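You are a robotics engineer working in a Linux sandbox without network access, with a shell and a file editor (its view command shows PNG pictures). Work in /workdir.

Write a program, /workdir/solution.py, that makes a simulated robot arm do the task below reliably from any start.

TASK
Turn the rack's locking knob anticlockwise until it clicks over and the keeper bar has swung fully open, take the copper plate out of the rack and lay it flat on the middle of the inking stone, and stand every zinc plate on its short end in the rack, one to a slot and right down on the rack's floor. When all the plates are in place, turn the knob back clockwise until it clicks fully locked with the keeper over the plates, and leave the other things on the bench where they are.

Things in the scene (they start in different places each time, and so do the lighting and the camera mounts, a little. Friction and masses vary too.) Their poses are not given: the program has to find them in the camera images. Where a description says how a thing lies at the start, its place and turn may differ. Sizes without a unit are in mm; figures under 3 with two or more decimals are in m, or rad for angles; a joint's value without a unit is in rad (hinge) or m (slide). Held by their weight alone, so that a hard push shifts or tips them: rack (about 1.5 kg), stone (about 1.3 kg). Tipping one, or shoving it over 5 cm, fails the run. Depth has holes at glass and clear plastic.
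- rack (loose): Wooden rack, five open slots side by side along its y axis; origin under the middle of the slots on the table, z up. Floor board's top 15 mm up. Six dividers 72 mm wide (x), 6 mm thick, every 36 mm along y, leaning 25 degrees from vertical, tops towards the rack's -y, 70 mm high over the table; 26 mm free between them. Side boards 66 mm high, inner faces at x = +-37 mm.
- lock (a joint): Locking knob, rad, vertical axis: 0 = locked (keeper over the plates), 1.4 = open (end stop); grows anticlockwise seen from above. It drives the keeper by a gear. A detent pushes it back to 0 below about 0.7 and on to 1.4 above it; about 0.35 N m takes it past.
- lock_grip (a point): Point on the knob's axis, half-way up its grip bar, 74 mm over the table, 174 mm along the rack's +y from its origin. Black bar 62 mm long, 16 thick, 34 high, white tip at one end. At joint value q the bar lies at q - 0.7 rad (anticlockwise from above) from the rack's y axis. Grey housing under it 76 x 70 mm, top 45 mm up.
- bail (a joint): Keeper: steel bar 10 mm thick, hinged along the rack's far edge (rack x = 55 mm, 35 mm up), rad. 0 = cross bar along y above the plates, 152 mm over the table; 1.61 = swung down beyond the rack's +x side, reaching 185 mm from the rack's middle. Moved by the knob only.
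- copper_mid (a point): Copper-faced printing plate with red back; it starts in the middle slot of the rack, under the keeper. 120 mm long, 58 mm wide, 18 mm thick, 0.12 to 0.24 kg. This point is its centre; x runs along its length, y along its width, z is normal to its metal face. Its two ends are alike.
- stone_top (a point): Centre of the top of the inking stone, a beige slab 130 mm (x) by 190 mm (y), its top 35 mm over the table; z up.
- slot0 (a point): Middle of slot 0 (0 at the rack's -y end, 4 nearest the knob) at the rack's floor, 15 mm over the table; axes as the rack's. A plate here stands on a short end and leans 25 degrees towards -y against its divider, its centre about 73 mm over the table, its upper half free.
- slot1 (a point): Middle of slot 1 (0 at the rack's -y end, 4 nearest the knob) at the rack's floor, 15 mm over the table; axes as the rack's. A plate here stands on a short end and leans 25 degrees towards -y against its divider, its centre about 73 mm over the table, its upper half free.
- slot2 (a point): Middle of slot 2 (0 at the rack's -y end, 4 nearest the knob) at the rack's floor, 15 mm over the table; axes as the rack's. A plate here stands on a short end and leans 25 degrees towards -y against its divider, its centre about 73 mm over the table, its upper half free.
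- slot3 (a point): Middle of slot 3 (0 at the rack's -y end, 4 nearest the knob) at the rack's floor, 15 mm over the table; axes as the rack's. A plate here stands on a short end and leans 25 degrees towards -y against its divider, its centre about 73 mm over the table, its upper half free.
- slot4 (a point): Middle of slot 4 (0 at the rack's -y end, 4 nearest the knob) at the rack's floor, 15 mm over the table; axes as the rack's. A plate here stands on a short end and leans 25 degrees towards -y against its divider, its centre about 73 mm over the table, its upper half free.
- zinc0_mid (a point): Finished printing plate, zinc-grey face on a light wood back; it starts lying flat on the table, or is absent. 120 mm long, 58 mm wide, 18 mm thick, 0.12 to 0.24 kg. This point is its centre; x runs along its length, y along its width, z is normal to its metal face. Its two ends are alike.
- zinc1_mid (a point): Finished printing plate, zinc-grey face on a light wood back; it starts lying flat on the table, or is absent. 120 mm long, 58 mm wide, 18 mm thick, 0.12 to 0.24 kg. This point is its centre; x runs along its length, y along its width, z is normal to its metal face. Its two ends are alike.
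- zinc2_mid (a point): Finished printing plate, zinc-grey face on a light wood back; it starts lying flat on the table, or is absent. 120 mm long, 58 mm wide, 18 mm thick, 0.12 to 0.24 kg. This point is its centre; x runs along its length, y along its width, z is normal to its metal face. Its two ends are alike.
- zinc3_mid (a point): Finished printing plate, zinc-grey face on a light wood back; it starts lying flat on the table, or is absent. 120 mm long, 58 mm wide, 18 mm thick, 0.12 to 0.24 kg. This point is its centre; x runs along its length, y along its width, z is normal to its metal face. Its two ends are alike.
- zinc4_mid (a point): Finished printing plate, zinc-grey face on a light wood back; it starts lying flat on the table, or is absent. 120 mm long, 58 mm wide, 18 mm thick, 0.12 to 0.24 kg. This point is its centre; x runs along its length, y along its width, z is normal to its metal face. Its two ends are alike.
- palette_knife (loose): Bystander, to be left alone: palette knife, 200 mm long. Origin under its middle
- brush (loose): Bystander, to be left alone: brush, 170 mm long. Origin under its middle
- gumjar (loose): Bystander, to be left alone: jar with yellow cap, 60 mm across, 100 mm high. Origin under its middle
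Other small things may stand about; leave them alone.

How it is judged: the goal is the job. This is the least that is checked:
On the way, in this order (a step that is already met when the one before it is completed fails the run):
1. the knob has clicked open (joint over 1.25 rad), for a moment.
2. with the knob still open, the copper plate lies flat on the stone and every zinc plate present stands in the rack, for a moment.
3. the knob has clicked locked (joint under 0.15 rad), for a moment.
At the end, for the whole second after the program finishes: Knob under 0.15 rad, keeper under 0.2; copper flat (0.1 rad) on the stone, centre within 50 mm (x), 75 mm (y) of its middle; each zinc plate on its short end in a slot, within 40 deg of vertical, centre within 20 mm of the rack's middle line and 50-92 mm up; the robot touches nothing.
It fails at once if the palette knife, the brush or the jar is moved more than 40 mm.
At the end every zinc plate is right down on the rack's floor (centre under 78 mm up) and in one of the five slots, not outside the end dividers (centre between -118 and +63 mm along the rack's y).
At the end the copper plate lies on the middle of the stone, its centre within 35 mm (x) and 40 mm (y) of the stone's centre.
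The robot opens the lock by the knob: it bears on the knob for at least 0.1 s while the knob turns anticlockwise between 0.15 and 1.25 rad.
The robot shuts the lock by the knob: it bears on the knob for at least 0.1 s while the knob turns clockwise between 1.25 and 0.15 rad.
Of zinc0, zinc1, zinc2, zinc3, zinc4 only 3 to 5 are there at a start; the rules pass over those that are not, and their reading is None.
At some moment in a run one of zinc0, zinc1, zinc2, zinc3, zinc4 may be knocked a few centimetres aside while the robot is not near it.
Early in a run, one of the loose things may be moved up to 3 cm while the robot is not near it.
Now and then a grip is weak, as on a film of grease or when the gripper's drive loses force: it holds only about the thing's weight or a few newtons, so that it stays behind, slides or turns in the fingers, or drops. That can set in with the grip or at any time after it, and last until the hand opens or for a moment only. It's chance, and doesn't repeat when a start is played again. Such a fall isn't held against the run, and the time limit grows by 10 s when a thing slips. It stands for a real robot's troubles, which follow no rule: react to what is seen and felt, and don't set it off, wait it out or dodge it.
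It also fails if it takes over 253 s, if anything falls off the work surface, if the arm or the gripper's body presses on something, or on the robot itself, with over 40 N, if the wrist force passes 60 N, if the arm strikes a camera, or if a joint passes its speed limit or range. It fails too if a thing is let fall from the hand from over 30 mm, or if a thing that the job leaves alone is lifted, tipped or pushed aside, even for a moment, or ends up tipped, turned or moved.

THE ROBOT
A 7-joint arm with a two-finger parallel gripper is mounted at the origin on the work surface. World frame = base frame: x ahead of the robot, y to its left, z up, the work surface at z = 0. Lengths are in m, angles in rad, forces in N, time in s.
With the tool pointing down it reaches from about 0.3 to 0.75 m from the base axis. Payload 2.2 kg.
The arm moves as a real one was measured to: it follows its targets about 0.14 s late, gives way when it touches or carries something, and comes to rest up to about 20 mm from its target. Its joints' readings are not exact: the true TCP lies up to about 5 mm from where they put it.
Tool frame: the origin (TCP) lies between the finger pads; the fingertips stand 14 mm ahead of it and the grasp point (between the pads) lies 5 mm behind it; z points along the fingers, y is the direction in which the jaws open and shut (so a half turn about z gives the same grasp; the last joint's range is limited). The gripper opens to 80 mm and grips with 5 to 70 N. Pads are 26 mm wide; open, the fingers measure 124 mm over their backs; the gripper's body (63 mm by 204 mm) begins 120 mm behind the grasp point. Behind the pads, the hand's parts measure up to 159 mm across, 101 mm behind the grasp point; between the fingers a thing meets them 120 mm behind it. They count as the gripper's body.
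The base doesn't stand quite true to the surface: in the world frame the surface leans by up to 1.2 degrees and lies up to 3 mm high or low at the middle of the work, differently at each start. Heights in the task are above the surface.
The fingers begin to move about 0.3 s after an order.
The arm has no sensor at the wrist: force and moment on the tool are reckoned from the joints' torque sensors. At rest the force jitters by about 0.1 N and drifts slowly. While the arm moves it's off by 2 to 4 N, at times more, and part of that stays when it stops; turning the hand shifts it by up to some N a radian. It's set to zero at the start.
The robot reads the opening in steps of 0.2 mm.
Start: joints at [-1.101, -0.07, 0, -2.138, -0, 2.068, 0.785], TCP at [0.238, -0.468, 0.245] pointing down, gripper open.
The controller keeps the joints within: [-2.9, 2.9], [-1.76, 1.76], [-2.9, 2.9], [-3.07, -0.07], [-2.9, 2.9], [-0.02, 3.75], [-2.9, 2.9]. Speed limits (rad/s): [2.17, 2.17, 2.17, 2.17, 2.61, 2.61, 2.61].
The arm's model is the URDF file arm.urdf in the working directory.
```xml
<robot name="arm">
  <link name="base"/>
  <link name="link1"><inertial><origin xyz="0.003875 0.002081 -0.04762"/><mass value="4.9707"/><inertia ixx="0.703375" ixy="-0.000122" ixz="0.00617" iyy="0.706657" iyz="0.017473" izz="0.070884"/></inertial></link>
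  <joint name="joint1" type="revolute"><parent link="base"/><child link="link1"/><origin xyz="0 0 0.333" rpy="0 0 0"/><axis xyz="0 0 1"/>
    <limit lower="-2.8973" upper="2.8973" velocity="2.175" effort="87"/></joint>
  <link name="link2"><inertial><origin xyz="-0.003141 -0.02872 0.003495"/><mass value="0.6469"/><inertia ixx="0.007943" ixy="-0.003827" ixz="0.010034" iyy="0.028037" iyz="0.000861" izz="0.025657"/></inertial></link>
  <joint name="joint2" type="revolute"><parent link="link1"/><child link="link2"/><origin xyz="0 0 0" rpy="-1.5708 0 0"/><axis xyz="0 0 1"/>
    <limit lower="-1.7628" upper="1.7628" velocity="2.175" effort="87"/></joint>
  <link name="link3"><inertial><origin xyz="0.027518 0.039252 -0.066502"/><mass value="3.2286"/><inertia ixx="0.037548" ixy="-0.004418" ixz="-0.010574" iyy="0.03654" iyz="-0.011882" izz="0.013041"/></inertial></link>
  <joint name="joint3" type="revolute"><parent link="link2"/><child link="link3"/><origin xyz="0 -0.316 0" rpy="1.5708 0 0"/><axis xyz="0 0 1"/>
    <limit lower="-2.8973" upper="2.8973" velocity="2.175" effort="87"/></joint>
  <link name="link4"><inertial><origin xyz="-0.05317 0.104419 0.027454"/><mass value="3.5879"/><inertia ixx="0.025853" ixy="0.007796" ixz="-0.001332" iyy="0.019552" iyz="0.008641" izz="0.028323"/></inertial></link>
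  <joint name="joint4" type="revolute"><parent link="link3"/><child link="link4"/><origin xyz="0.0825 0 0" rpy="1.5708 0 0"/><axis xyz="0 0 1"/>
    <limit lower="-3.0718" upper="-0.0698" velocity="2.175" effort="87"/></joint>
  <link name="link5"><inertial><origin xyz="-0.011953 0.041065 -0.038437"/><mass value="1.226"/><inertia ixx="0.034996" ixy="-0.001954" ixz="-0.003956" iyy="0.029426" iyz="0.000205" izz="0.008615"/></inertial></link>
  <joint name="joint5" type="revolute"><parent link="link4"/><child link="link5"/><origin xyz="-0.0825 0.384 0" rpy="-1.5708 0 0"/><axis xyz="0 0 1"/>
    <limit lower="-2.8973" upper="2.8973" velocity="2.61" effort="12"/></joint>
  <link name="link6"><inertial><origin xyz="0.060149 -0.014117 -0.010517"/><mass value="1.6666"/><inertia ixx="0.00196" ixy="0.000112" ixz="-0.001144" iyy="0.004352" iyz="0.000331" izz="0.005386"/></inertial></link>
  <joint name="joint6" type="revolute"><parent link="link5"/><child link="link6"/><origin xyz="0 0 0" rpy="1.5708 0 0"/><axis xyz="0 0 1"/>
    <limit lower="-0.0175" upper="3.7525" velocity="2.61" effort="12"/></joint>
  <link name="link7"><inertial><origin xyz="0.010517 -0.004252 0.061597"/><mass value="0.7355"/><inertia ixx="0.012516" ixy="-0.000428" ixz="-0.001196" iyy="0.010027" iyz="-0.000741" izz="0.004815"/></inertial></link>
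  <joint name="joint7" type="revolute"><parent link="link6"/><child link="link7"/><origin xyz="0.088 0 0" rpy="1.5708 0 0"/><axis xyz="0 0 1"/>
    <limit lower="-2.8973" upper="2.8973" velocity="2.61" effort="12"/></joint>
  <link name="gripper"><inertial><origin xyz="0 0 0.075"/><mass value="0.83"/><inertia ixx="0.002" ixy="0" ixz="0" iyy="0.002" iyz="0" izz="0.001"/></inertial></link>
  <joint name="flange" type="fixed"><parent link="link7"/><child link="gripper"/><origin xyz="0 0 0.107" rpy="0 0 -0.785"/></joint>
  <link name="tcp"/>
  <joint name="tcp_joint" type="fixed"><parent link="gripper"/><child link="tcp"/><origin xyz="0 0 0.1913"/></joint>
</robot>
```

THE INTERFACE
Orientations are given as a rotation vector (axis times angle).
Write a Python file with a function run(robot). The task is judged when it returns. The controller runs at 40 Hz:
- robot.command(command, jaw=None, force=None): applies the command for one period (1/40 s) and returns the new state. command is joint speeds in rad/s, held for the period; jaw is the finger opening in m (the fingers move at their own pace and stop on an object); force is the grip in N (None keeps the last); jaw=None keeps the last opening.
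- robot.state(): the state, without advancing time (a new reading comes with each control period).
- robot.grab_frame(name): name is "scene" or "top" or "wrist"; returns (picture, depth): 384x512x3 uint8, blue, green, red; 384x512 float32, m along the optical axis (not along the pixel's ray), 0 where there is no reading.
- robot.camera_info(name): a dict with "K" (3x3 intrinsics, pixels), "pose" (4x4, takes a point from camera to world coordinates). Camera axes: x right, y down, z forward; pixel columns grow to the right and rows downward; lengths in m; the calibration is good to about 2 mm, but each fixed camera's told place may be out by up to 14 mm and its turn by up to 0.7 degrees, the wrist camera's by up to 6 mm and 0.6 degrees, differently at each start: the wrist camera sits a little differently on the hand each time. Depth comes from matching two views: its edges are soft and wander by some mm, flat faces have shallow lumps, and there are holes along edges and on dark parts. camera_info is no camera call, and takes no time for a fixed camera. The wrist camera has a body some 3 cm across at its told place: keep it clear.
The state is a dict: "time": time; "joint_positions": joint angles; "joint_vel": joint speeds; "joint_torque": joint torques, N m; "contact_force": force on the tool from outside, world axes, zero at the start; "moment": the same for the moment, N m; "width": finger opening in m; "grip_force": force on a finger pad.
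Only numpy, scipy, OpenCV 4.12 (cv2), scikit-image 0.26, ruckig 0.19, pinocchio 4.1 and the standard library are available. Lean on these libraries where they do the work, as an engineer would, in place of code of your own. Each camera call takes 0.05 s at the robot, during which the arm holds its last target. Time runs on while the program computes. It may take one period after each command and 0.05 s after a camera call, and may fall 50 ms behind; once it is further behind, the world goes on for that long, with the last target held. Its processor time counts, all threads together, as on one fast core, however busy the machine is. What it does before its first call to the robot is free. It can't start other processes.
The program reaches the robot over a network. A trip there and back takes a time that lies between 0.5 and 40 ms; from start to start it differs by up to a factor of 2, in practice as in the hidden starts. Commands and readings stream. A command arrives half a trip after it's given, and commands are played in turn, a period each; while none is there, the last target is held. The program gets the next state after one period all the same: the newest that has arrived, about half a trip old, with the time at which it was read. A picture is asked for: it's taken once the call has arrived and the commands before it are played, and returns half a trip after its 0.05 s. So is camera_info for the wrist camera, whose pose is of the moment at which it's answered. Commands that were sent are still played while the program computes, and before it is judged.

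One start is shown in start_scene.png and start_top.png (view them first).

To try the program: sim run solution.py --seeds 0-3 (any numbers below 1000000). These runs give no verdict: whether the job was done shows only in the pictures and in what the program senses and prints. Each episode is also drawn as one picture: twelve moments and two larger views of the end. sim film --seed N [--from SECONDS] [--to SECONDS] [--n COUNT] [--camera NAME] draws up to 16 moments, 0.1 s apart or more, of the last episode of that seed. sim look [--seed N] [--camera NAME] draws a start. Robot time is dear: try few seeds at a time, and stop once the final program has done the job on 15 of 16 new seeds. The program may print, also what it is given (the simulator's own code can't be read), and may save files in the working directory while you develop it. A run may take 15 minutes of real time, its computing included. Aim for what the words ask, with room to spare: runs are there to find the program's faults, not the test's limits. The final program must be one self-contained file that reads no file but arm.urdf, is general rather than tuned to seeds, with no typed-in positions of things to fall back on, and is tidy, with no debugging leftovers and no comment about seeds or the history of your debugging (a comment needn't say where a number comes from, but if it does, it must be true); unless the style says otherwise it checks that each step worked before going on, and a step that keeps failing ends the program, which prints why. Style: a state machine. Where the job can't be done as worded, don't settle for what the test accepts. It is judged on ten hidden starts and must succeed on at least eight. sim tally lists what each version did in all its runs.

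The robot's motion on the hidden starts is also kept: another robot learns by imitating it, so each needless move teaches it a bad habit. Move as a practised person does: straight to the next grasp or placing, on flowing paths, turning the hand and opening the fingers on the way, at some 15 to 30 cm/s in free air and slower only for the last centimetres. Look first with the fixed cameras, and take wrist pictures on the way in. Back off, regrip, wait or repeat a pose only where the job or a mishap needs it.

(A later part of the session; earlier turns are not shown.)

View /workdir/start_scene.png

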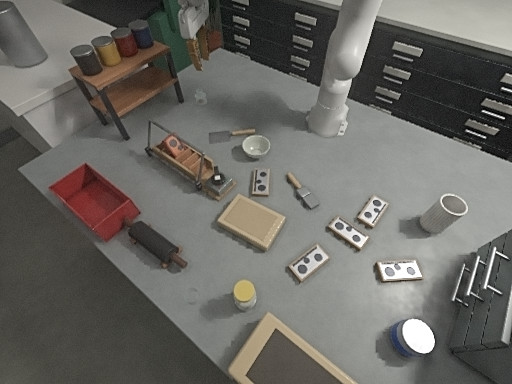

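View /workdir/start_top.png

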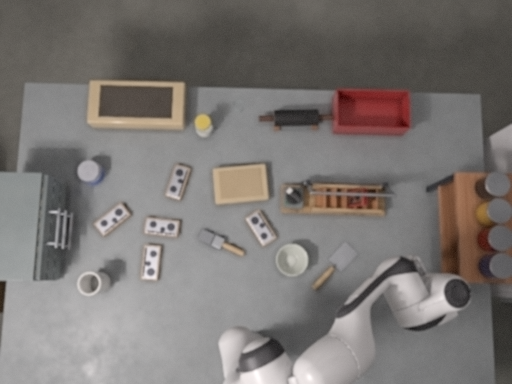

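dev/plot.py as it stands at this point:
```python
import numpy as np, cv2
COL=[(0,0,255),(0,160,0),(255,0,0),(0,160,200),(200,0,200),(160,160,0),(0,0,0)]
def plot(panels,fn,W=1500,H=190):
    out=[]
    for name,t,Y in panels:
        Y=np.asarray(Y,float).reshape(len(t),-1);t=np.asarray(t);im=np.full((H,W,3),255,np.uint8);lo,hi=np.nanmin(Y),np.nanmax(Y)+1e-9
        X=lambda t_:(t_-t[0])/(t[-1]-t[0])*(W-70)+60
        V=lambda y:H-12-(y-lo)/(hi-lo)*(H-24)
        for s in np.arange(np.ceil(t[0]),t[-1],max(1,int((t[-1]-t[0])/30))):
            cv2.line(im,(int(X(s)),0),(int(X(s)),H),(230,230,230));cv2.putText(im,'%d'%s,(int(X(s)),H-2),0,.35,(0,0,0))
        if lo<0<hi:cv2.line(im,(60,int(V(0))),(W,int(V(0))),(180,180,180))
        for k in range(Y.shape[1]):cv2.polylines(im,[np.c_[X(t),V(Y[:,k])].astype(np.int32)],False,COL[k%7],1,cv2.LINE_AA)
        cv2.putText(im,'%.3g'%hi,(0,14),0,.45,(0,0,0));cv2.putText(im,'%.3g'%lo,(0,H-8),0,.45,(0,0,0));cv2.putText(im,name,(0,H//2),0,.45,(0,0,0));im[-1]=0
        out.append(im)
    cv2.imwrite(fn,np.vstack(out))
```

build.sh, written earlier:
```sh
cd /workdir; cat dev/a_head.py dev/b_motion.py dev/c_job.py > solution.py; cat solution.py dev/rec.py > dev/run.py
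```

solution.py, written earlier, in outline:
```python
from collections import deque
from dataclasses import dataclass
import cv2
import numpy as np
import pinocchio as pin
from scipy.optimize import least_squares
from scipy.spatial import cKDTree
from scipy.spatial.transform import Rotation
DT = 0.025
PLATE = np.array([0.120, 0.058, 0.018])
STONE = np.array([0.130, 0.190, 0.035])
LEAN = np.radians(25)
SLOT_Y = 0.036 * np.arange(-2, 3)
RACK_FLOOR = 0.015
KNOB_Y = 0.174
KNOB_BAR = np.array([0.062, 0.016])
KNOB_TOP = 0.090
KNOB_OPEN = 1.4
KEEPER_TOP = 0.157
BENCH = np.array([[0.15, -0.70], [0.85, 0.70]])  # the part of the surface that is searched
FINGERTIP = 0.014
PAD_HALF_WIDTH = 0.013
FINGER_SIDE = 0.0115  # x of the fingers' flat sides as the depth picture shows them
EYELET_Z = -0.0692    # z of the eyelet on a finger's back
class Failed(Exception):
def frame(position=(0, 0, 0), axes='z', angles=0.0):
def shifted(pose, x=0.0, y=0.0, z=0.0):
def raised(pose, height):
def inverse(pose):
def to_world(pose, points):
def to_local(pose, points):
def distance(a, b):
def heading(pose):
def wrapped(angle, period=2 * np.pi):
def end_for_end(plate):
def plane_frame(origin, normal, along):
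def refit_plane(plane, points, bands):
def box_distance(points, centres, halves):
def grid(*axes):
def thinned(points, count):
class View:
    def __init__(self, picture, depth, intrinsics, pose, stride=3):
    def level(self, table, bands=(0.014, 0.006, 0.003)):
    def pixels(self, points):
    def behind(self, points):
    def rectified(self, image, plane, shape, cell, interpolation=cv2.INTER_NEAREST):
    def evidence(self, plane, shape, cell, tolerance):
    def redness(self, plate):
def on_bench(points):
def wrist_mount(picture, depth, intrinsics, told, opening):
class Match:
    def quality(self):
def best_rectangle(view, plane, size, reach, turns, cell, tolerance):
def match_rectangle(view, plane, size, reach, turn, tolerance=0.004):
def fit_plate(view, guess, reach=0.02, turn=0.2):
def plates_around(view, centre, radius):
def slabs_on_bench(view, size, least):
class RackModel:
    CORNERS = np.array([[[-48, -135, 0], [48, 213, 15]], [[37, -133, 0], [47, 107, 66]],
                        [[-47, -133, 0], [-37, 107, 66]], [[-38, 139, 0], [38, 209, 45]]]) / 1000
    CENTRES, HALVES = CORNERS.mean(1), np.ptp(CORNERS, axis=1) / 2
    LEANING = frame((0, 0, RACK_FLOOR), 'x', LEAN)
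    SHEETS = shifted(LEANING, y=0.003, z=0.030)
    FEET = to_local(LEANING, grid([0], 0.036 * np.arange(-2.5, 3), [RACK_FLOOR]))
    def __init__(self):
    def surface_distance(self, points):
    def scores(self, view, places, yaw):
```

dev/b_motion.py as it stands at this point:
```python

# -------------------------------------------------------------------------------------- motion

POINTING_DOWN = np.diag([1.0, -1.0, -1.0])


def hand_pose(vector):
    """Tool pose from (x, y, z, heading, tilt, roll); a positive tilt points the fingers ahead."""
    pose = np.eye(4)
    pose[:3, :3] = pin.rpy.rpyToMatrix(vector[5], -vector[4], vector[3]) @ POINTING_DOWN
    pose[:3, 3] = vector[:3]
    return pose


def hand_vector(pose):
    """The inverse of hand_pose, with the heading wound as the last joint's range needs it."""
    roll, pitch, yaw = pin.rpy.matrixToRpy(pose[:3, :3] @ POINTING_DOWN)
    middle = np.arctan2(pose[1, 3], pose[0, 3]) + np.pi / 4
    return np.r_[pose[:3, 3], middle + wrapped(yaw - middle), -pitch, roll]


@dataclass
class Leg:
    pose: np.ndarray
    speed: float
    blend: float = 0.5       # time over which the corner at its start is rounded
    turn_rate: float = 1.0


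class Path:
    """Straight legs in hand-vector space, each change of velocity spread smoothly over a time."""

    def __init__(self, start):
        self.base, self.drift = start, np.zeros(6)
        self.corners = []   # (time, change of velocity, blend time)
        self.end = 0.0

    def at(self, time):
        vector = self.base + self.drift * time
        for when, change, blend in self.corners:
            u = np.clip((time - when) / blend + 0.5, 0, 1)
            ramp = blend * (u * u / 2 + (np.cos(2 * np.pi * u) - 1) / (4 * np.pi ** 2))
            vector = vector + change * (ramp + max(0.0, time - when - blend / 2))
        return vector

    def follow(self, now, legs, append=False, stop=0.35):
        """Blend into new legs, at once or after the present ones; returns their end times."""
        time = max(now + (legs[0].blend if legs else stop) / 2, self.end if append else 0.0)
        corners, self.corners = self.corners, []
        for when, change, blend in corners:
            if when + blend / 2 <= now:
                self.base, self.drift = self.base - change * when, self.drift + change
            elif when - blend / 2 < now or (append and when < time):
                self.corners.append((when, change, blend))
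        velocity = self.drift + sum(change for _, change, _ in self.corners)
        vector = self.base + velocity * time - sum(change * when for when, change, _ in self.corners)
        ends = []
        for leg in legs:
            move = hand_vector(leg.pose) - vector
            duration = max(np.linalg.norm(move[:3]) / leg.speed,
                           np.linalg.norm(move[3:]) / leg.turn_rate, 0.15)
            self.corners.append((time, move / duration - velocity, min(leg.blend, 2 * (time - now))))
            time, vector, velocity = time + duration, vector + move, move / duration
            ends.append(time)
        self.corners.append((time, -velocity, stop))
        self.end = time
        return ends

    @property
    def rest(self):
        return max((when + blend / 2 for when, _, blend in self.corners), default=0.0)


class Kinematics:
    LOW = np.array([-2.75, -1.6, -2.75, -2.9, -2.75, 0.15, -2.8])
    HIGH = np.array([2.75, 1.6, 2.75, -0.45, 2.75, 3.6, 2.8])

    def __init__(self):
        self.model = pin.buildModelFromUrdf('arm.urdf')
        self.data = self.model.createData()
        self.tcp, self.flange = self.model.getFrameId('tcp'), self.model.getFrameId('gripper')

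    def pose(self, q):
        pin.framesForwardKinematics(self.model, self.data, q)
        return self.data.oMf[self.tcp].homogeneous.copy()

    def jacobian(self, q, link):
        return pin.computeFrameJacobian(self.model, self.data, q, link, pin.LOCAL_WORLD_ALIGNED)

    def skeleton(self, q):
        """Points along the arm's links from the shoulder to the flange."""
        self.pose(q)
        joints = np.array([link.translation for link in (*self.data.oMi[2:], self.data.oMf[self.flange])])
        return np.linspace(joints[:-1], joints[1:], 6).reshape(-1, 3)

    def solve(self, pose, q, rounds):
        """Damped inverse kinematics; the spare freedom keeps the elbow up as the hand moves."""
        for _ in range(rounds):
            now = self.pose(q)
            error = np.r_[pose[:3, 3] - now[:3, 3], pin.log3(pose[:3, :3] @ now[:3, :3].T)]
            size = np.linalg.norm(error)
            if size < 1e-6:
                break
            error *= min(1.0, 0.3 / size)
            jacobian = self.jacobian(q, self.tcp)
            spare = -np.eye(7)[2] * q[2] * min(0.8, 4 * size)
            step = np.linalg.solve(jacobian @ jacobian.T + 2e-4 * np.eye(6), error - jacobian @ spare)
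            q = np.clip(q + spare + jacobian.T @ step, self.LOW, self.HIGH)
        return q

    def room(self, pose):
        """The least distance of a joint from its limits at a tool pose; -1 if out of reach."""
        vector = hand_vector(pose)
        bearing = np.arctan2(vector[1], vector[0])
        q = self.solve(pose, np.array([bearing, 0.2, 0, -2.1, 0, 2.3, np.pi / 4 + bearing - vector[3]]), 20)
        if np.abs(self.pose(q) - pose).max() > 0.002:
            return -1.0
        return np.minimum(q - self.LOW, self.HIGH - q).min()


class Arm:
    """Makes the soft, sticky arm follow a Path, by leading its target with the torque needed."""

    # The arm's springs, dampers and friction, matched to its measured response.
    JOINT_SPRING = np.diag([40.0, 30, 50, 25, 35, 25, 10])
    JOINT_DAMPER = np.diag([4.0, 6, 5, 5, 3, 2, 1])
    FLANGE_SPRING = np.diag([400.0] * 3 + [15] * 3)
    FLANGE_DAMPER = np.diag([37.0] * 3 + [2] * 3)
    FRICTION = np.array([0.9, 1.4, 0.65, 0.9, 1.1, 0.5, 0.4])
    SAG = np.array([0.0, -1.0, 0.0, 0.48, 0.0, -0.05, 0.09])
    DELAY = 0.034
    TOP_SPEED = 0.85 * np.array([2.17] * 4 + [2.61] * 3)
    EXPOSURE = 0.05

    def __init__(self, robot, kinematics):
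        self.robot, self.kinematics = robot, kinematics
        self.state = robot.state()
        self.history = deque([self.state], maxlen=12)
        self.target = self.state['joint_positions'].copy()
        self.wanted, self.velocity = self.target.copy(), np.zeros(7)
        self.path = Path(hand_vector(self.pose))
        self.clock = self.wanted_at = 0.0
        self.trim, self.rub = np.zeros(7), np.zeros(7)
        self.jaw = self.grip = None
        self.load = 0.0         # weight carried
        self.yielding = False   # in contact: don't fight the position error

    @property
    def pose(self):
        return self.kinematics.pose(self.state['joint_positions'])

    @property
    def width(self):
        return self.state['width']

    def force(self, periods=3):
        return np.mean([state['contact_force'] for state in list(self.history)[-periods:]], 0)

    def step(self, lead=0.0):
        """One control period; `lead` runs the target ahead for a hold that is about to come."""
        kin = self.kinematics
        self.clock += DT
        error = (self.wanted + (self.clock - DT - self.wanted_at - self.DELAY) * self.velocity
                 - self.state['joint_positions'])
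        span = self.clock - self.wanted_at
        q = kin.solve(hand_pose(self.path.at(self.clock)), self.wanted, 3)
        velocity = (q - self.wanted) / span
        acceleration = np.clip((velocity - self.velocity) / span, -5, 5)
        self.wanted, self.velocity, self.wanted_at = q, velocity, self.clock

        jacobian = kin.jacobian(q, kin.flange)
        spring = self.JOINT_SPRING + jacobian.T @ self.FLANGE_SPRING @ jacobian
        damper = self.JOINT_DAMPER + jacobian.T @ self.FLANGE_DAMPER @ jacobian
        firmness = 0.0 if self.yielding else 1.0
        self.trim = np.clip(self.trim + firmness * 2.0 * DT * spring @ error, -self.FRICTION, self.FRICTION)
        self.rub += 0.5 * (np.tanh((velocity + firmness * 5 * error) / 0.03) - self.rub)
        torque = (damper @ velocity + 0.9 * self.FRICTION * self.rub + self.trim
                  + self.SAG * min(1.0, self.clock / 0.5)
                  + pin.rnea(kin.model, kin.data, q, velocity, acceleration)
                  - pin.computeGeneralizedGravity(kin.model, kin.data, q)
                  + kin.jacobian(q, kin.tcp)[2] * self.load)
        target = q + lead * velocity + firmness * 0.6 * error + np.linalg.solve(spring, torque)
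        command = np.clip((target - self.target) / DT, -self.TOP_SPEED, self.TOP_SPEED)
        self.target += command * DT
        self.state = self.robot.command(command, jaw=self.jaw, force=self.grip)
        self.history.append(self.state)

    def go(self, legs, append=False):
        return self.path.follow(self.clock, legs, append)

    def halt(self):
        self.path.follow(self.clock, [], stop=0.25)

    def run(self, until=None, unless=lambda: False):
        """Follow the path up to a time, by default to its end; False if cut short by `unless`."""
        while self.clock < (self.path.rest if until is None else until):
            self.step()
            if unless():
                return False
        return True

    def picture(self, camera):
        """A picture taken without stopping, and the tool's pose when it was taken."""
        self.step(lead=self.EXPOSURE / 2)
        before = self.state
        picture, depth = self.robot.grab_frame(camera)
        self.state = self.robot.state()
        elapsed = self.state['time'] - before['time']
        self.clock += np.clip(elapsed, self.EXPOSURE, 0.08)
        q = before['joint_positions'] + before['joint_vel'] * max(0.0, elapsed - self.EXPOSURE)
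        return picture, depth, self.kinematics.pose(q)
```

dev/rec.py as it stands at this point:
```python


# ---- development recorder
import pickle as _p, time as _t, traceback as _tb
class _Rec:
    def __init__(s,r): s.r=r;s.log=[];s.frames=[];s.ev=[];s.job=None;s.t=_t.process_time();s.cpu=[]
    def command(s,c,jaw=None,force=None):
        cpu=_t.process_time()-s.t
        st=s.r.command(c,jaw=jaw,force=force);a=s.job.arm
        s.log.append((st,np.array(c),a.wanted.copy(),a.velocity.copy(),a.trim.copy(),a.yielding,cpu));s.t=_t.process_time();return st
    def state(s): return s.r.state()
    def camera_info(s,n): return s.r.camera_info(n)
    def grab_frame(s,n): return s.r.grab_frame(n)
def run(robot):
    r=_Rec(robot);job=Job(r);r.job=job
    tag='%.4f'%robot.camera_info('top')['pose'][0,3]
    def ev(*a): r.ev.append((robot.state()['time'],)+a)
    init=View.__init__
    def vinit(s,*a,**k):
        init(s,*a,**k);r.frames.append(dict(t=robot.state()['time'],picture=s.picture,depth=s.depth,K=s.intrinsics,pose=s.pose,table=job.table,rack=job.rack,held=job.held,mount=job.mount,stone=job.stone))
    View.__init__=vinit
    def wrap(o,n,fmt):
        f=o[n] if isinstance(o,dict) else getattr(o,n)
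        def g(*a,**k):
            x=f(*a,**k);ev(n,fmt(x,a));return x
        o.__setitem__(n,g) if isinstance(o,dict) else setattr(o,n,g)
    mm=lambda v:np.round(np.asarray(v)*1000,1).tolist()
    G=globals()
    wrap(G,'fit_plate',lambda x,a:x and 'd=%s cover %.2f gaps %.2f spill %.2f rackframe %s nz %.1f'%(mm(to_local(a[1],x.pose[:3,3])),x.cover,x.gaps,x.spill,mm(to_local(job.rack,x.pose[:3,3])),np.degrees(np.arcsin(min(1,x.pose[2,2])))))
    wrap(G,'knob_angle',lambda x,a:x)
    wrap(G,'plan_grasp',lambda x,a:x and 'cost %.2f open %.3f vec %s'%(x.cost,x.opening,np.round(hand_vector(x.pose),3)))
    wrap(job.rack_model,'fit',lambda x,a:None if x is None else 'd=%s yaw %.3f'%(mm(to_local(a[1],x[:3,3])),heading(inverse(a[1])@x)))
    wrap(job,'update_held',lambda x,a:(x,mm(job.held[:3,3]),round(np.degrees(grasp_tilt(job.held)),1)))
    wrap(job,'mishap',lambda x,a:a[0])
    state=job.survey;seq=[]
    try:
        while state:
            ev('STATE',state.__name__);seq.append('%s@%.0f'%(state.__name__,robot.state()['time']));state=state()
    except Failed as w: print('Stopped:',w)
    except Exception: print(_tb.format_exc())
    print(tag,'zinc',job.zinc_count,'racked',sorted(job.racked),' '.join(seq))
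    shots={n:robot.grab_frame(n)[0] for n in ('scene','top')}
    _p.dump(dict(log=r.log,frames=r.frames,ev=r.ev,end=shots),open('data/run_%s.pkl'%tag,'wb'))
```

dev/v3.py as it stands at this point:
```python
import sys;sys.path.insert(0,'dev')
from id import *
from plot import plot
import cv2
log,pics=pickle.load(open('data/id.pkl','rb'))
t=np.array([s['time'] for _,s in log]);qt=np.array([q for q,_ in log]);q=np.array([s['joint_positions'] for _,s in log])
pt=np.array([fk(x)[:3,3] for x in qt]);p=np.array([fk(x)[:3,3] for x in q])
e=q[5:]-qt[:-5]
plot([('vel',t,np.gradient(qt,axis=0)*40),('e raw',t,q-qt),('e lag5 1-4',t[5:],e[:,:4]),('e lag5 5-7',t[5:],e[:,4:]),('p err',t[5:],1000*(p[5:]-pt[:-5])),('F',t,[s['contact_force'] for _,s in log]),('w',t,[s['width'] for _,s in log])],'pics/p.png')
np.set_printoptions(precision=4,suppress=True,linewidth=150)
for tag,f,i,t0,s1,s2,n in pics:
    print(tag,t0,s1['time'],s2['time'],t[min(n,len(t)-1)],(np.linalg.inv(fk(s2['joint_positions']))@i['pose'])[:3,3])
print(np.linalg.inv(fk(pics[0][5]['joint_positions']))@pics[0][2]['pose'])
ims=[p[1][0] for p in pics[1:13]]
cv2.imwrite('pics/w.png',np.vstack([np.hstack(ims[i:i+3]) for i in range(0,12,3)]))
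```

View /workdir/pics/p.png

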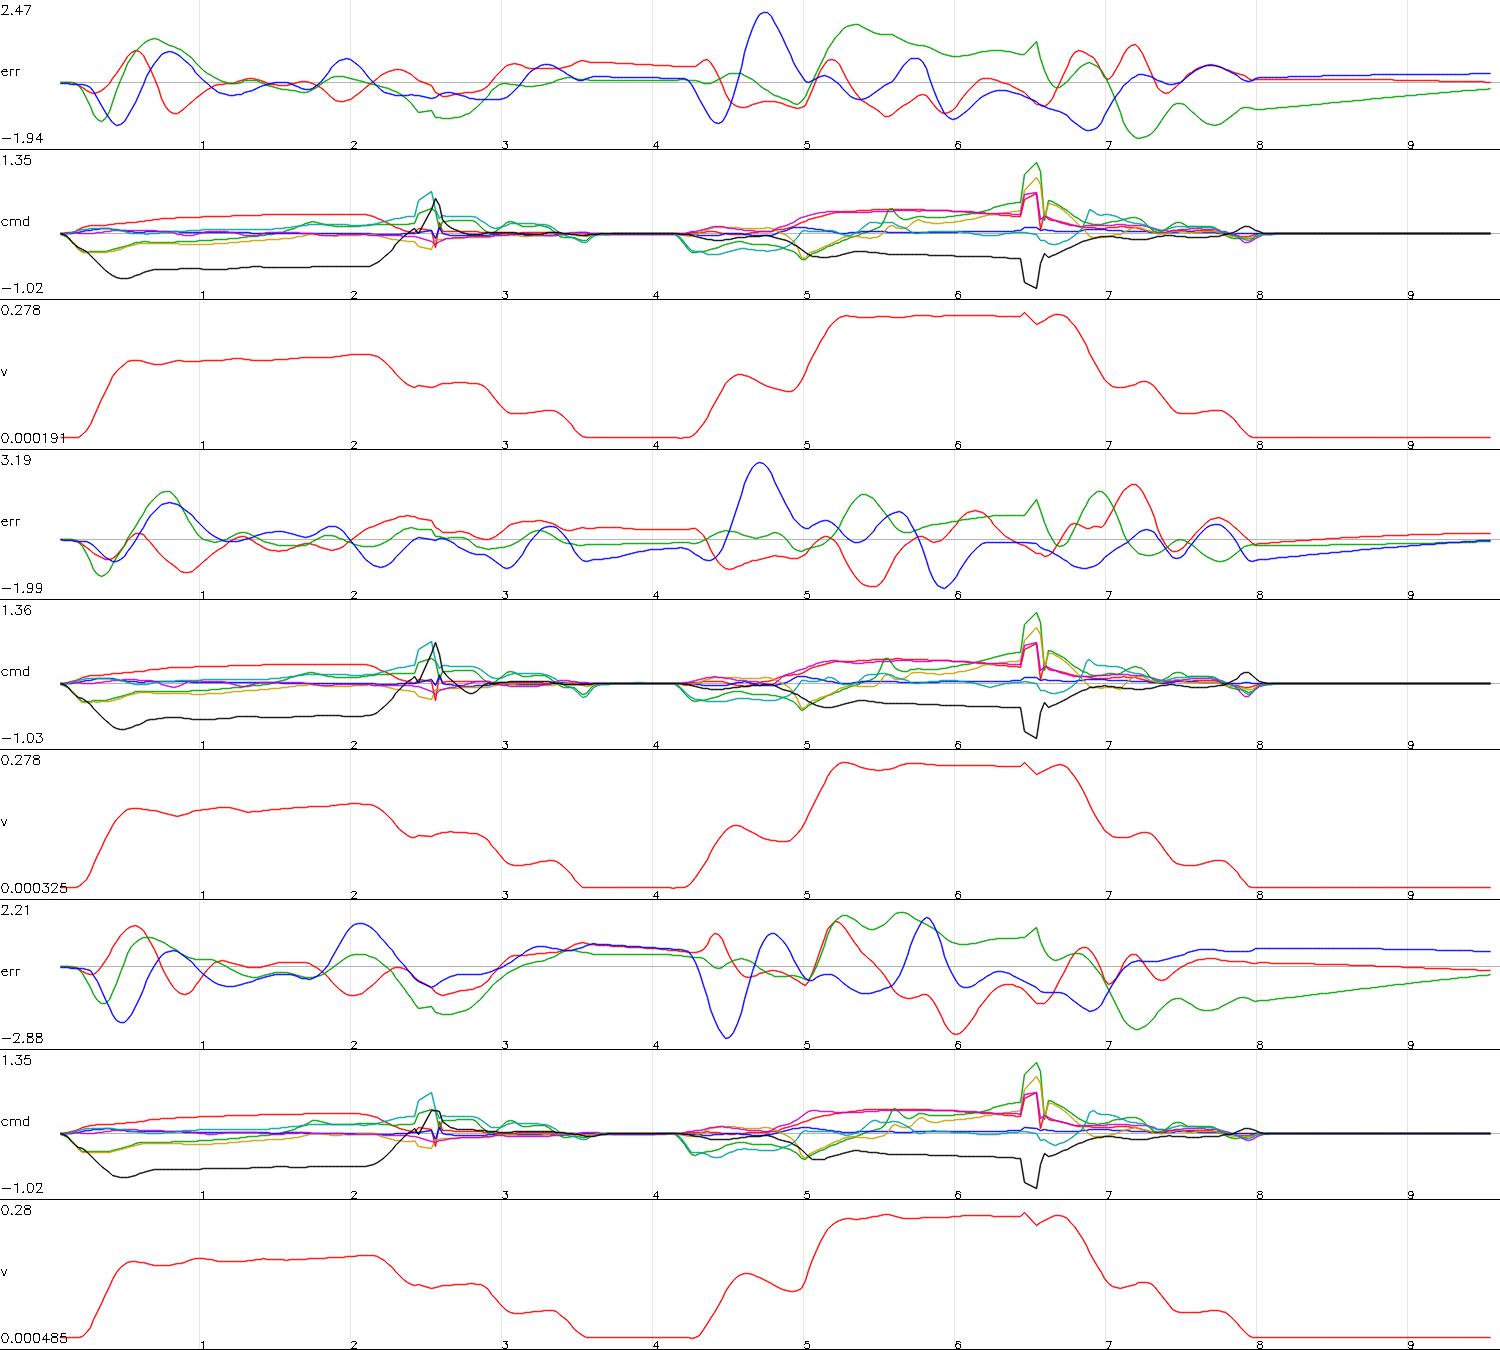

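```bash
cd /workdir; python - <<'E'
p='dev/b_motion.py';s=open(p).read()
s=s.replace("time = max(now + (legs[0].blend if legs else stop) / 2, self.end if append else 0.0)","time = max(now + 0.15, self.end) if append else now + (legs[0].blend if legs else stop) / 2")
open(p,'w').write(s)
E
cat > dev/show.py <<'E'
import sys,pickle,glob,os;sys.path.insert(0,'.');sys.path.insert(0,'dev')
from solution import *
from plot import plot
f='data/run_%s.pkl'%sys.argv[1] if len(sys.argv)>1 and sys.argv[1]!='-' else max(glob.glob('data/run_*'),key=os.path.getmtime)
a,b=(float(x) for x in sys.argv[2:4]) if len(sys.argv)>3 else (0,999)
d=pickle.load(open(f,'rb'));kin=Kinematics()
for e in d['ev']:
    if a<=e[0]<=b:print('%.2f'%e[0],*e[1:])
L=[l for l in d['log'] if a<=l[0]['time']<=b];t=np.array([l[0]['time'] for l in L]);S=lambda k:np.array([l[0][k] for l in L])
p=np.array([kin.pose(q)[:3,3] for q in S('joint_positions')]);w=np.array([kin.pose(l[2]-.034*l[3])[:3,3] for l in L])
v=[np.linalg.norm((kin.jacobian(q,kin.tcp)@x)[:3]) for q,x in zip(S('joint_positions'),S('joint_vel'))]
plot([('pos',t,p),('speed',t,v),('err',t,(p-w)*1000),('cmd',t,[l[1] for l in L]),('F',t,S('contact_force')),('w,grip',t,np.c_[S('width')*1000,S('grip_force')]),('dt,cpu',t,np.c_[np.r_[0,np.diff(t)],[min(l[6],.3) for l in L]]),('q',t,S('joint_positions'))],'pics/p.png',H=170)
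ims=[]
for fr in d['frames']:
    if a<=fr['t']<=b and fr['K'][0,0]>265:
        im=cv2.resize(fr['picture'],(384,288));cv2.putText(im,'%.1f'%fr['t'],(4,20),0,.7,(0,255,255),2);ims.append(im)
ims=ims[:24]
while len(ims)%4:ims.append(ims[0]*0)
if ims:cv2.imwrite('pics/w.png',np.vstack([np.hstack(ims[k:k+4]) for k in range(0,len(ims),4)]))
E
sh dev/build.sh; time sim run dev/run.py --seeds 0; python dev/show.py
```

```text
seed 0: ran (12.87 s, 0.48 s of it while the program computed)
  peaks (forces smoothed over 0.04 s; joint_speed as a share of its limit): {'wrist_N': 2.47, 'joint_speed': 0.67}
  printed:
    Stopped: lost
    0.2639 zinc 3 racked [] survey@0 turn_knob@1 choose@7 fetch@7 lift@10 lose@10
seed 0 drawn, picture: /workdir/pics/film_28_0.png
1 run
0.00 STATE survey
0.47 fit d=[1.0, -3.8, -0.0] yaw 0.031
0.54 STATE turn_knob
2.85 fit d=[7.4, -2.1, 7.2] yaw -0.002
2.85 knob_angle -0.015000000000000124
7.33 fit d=[-1.1, -2.6, 2.2] yaw -0.012
7.33 knob_angle 1.4
7.33 STATE choose
7.33 plan_grasp cost 0.21 open 0.074 vec [ 0.407 -0.39   0.091  1.626 -0.49   0.008]
7.33 STATE fetch
8.50 fit_plate d=[-5.9, -1.7, 5.0] cover 0.57 gaps 0.02 spill 0.01 rackframe [-3.8, -28.0, 68.1] nz 33.1
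8.50 plan_grasp cost 0.08 open 0.074 vec [ 0.409 -0.39   0.099  1.6   -0.47   0.006]
9.85 STATE lift
10.38 STATE lose

real	0m49.216s
user	0m0.029s
sys	0m0.016s
```

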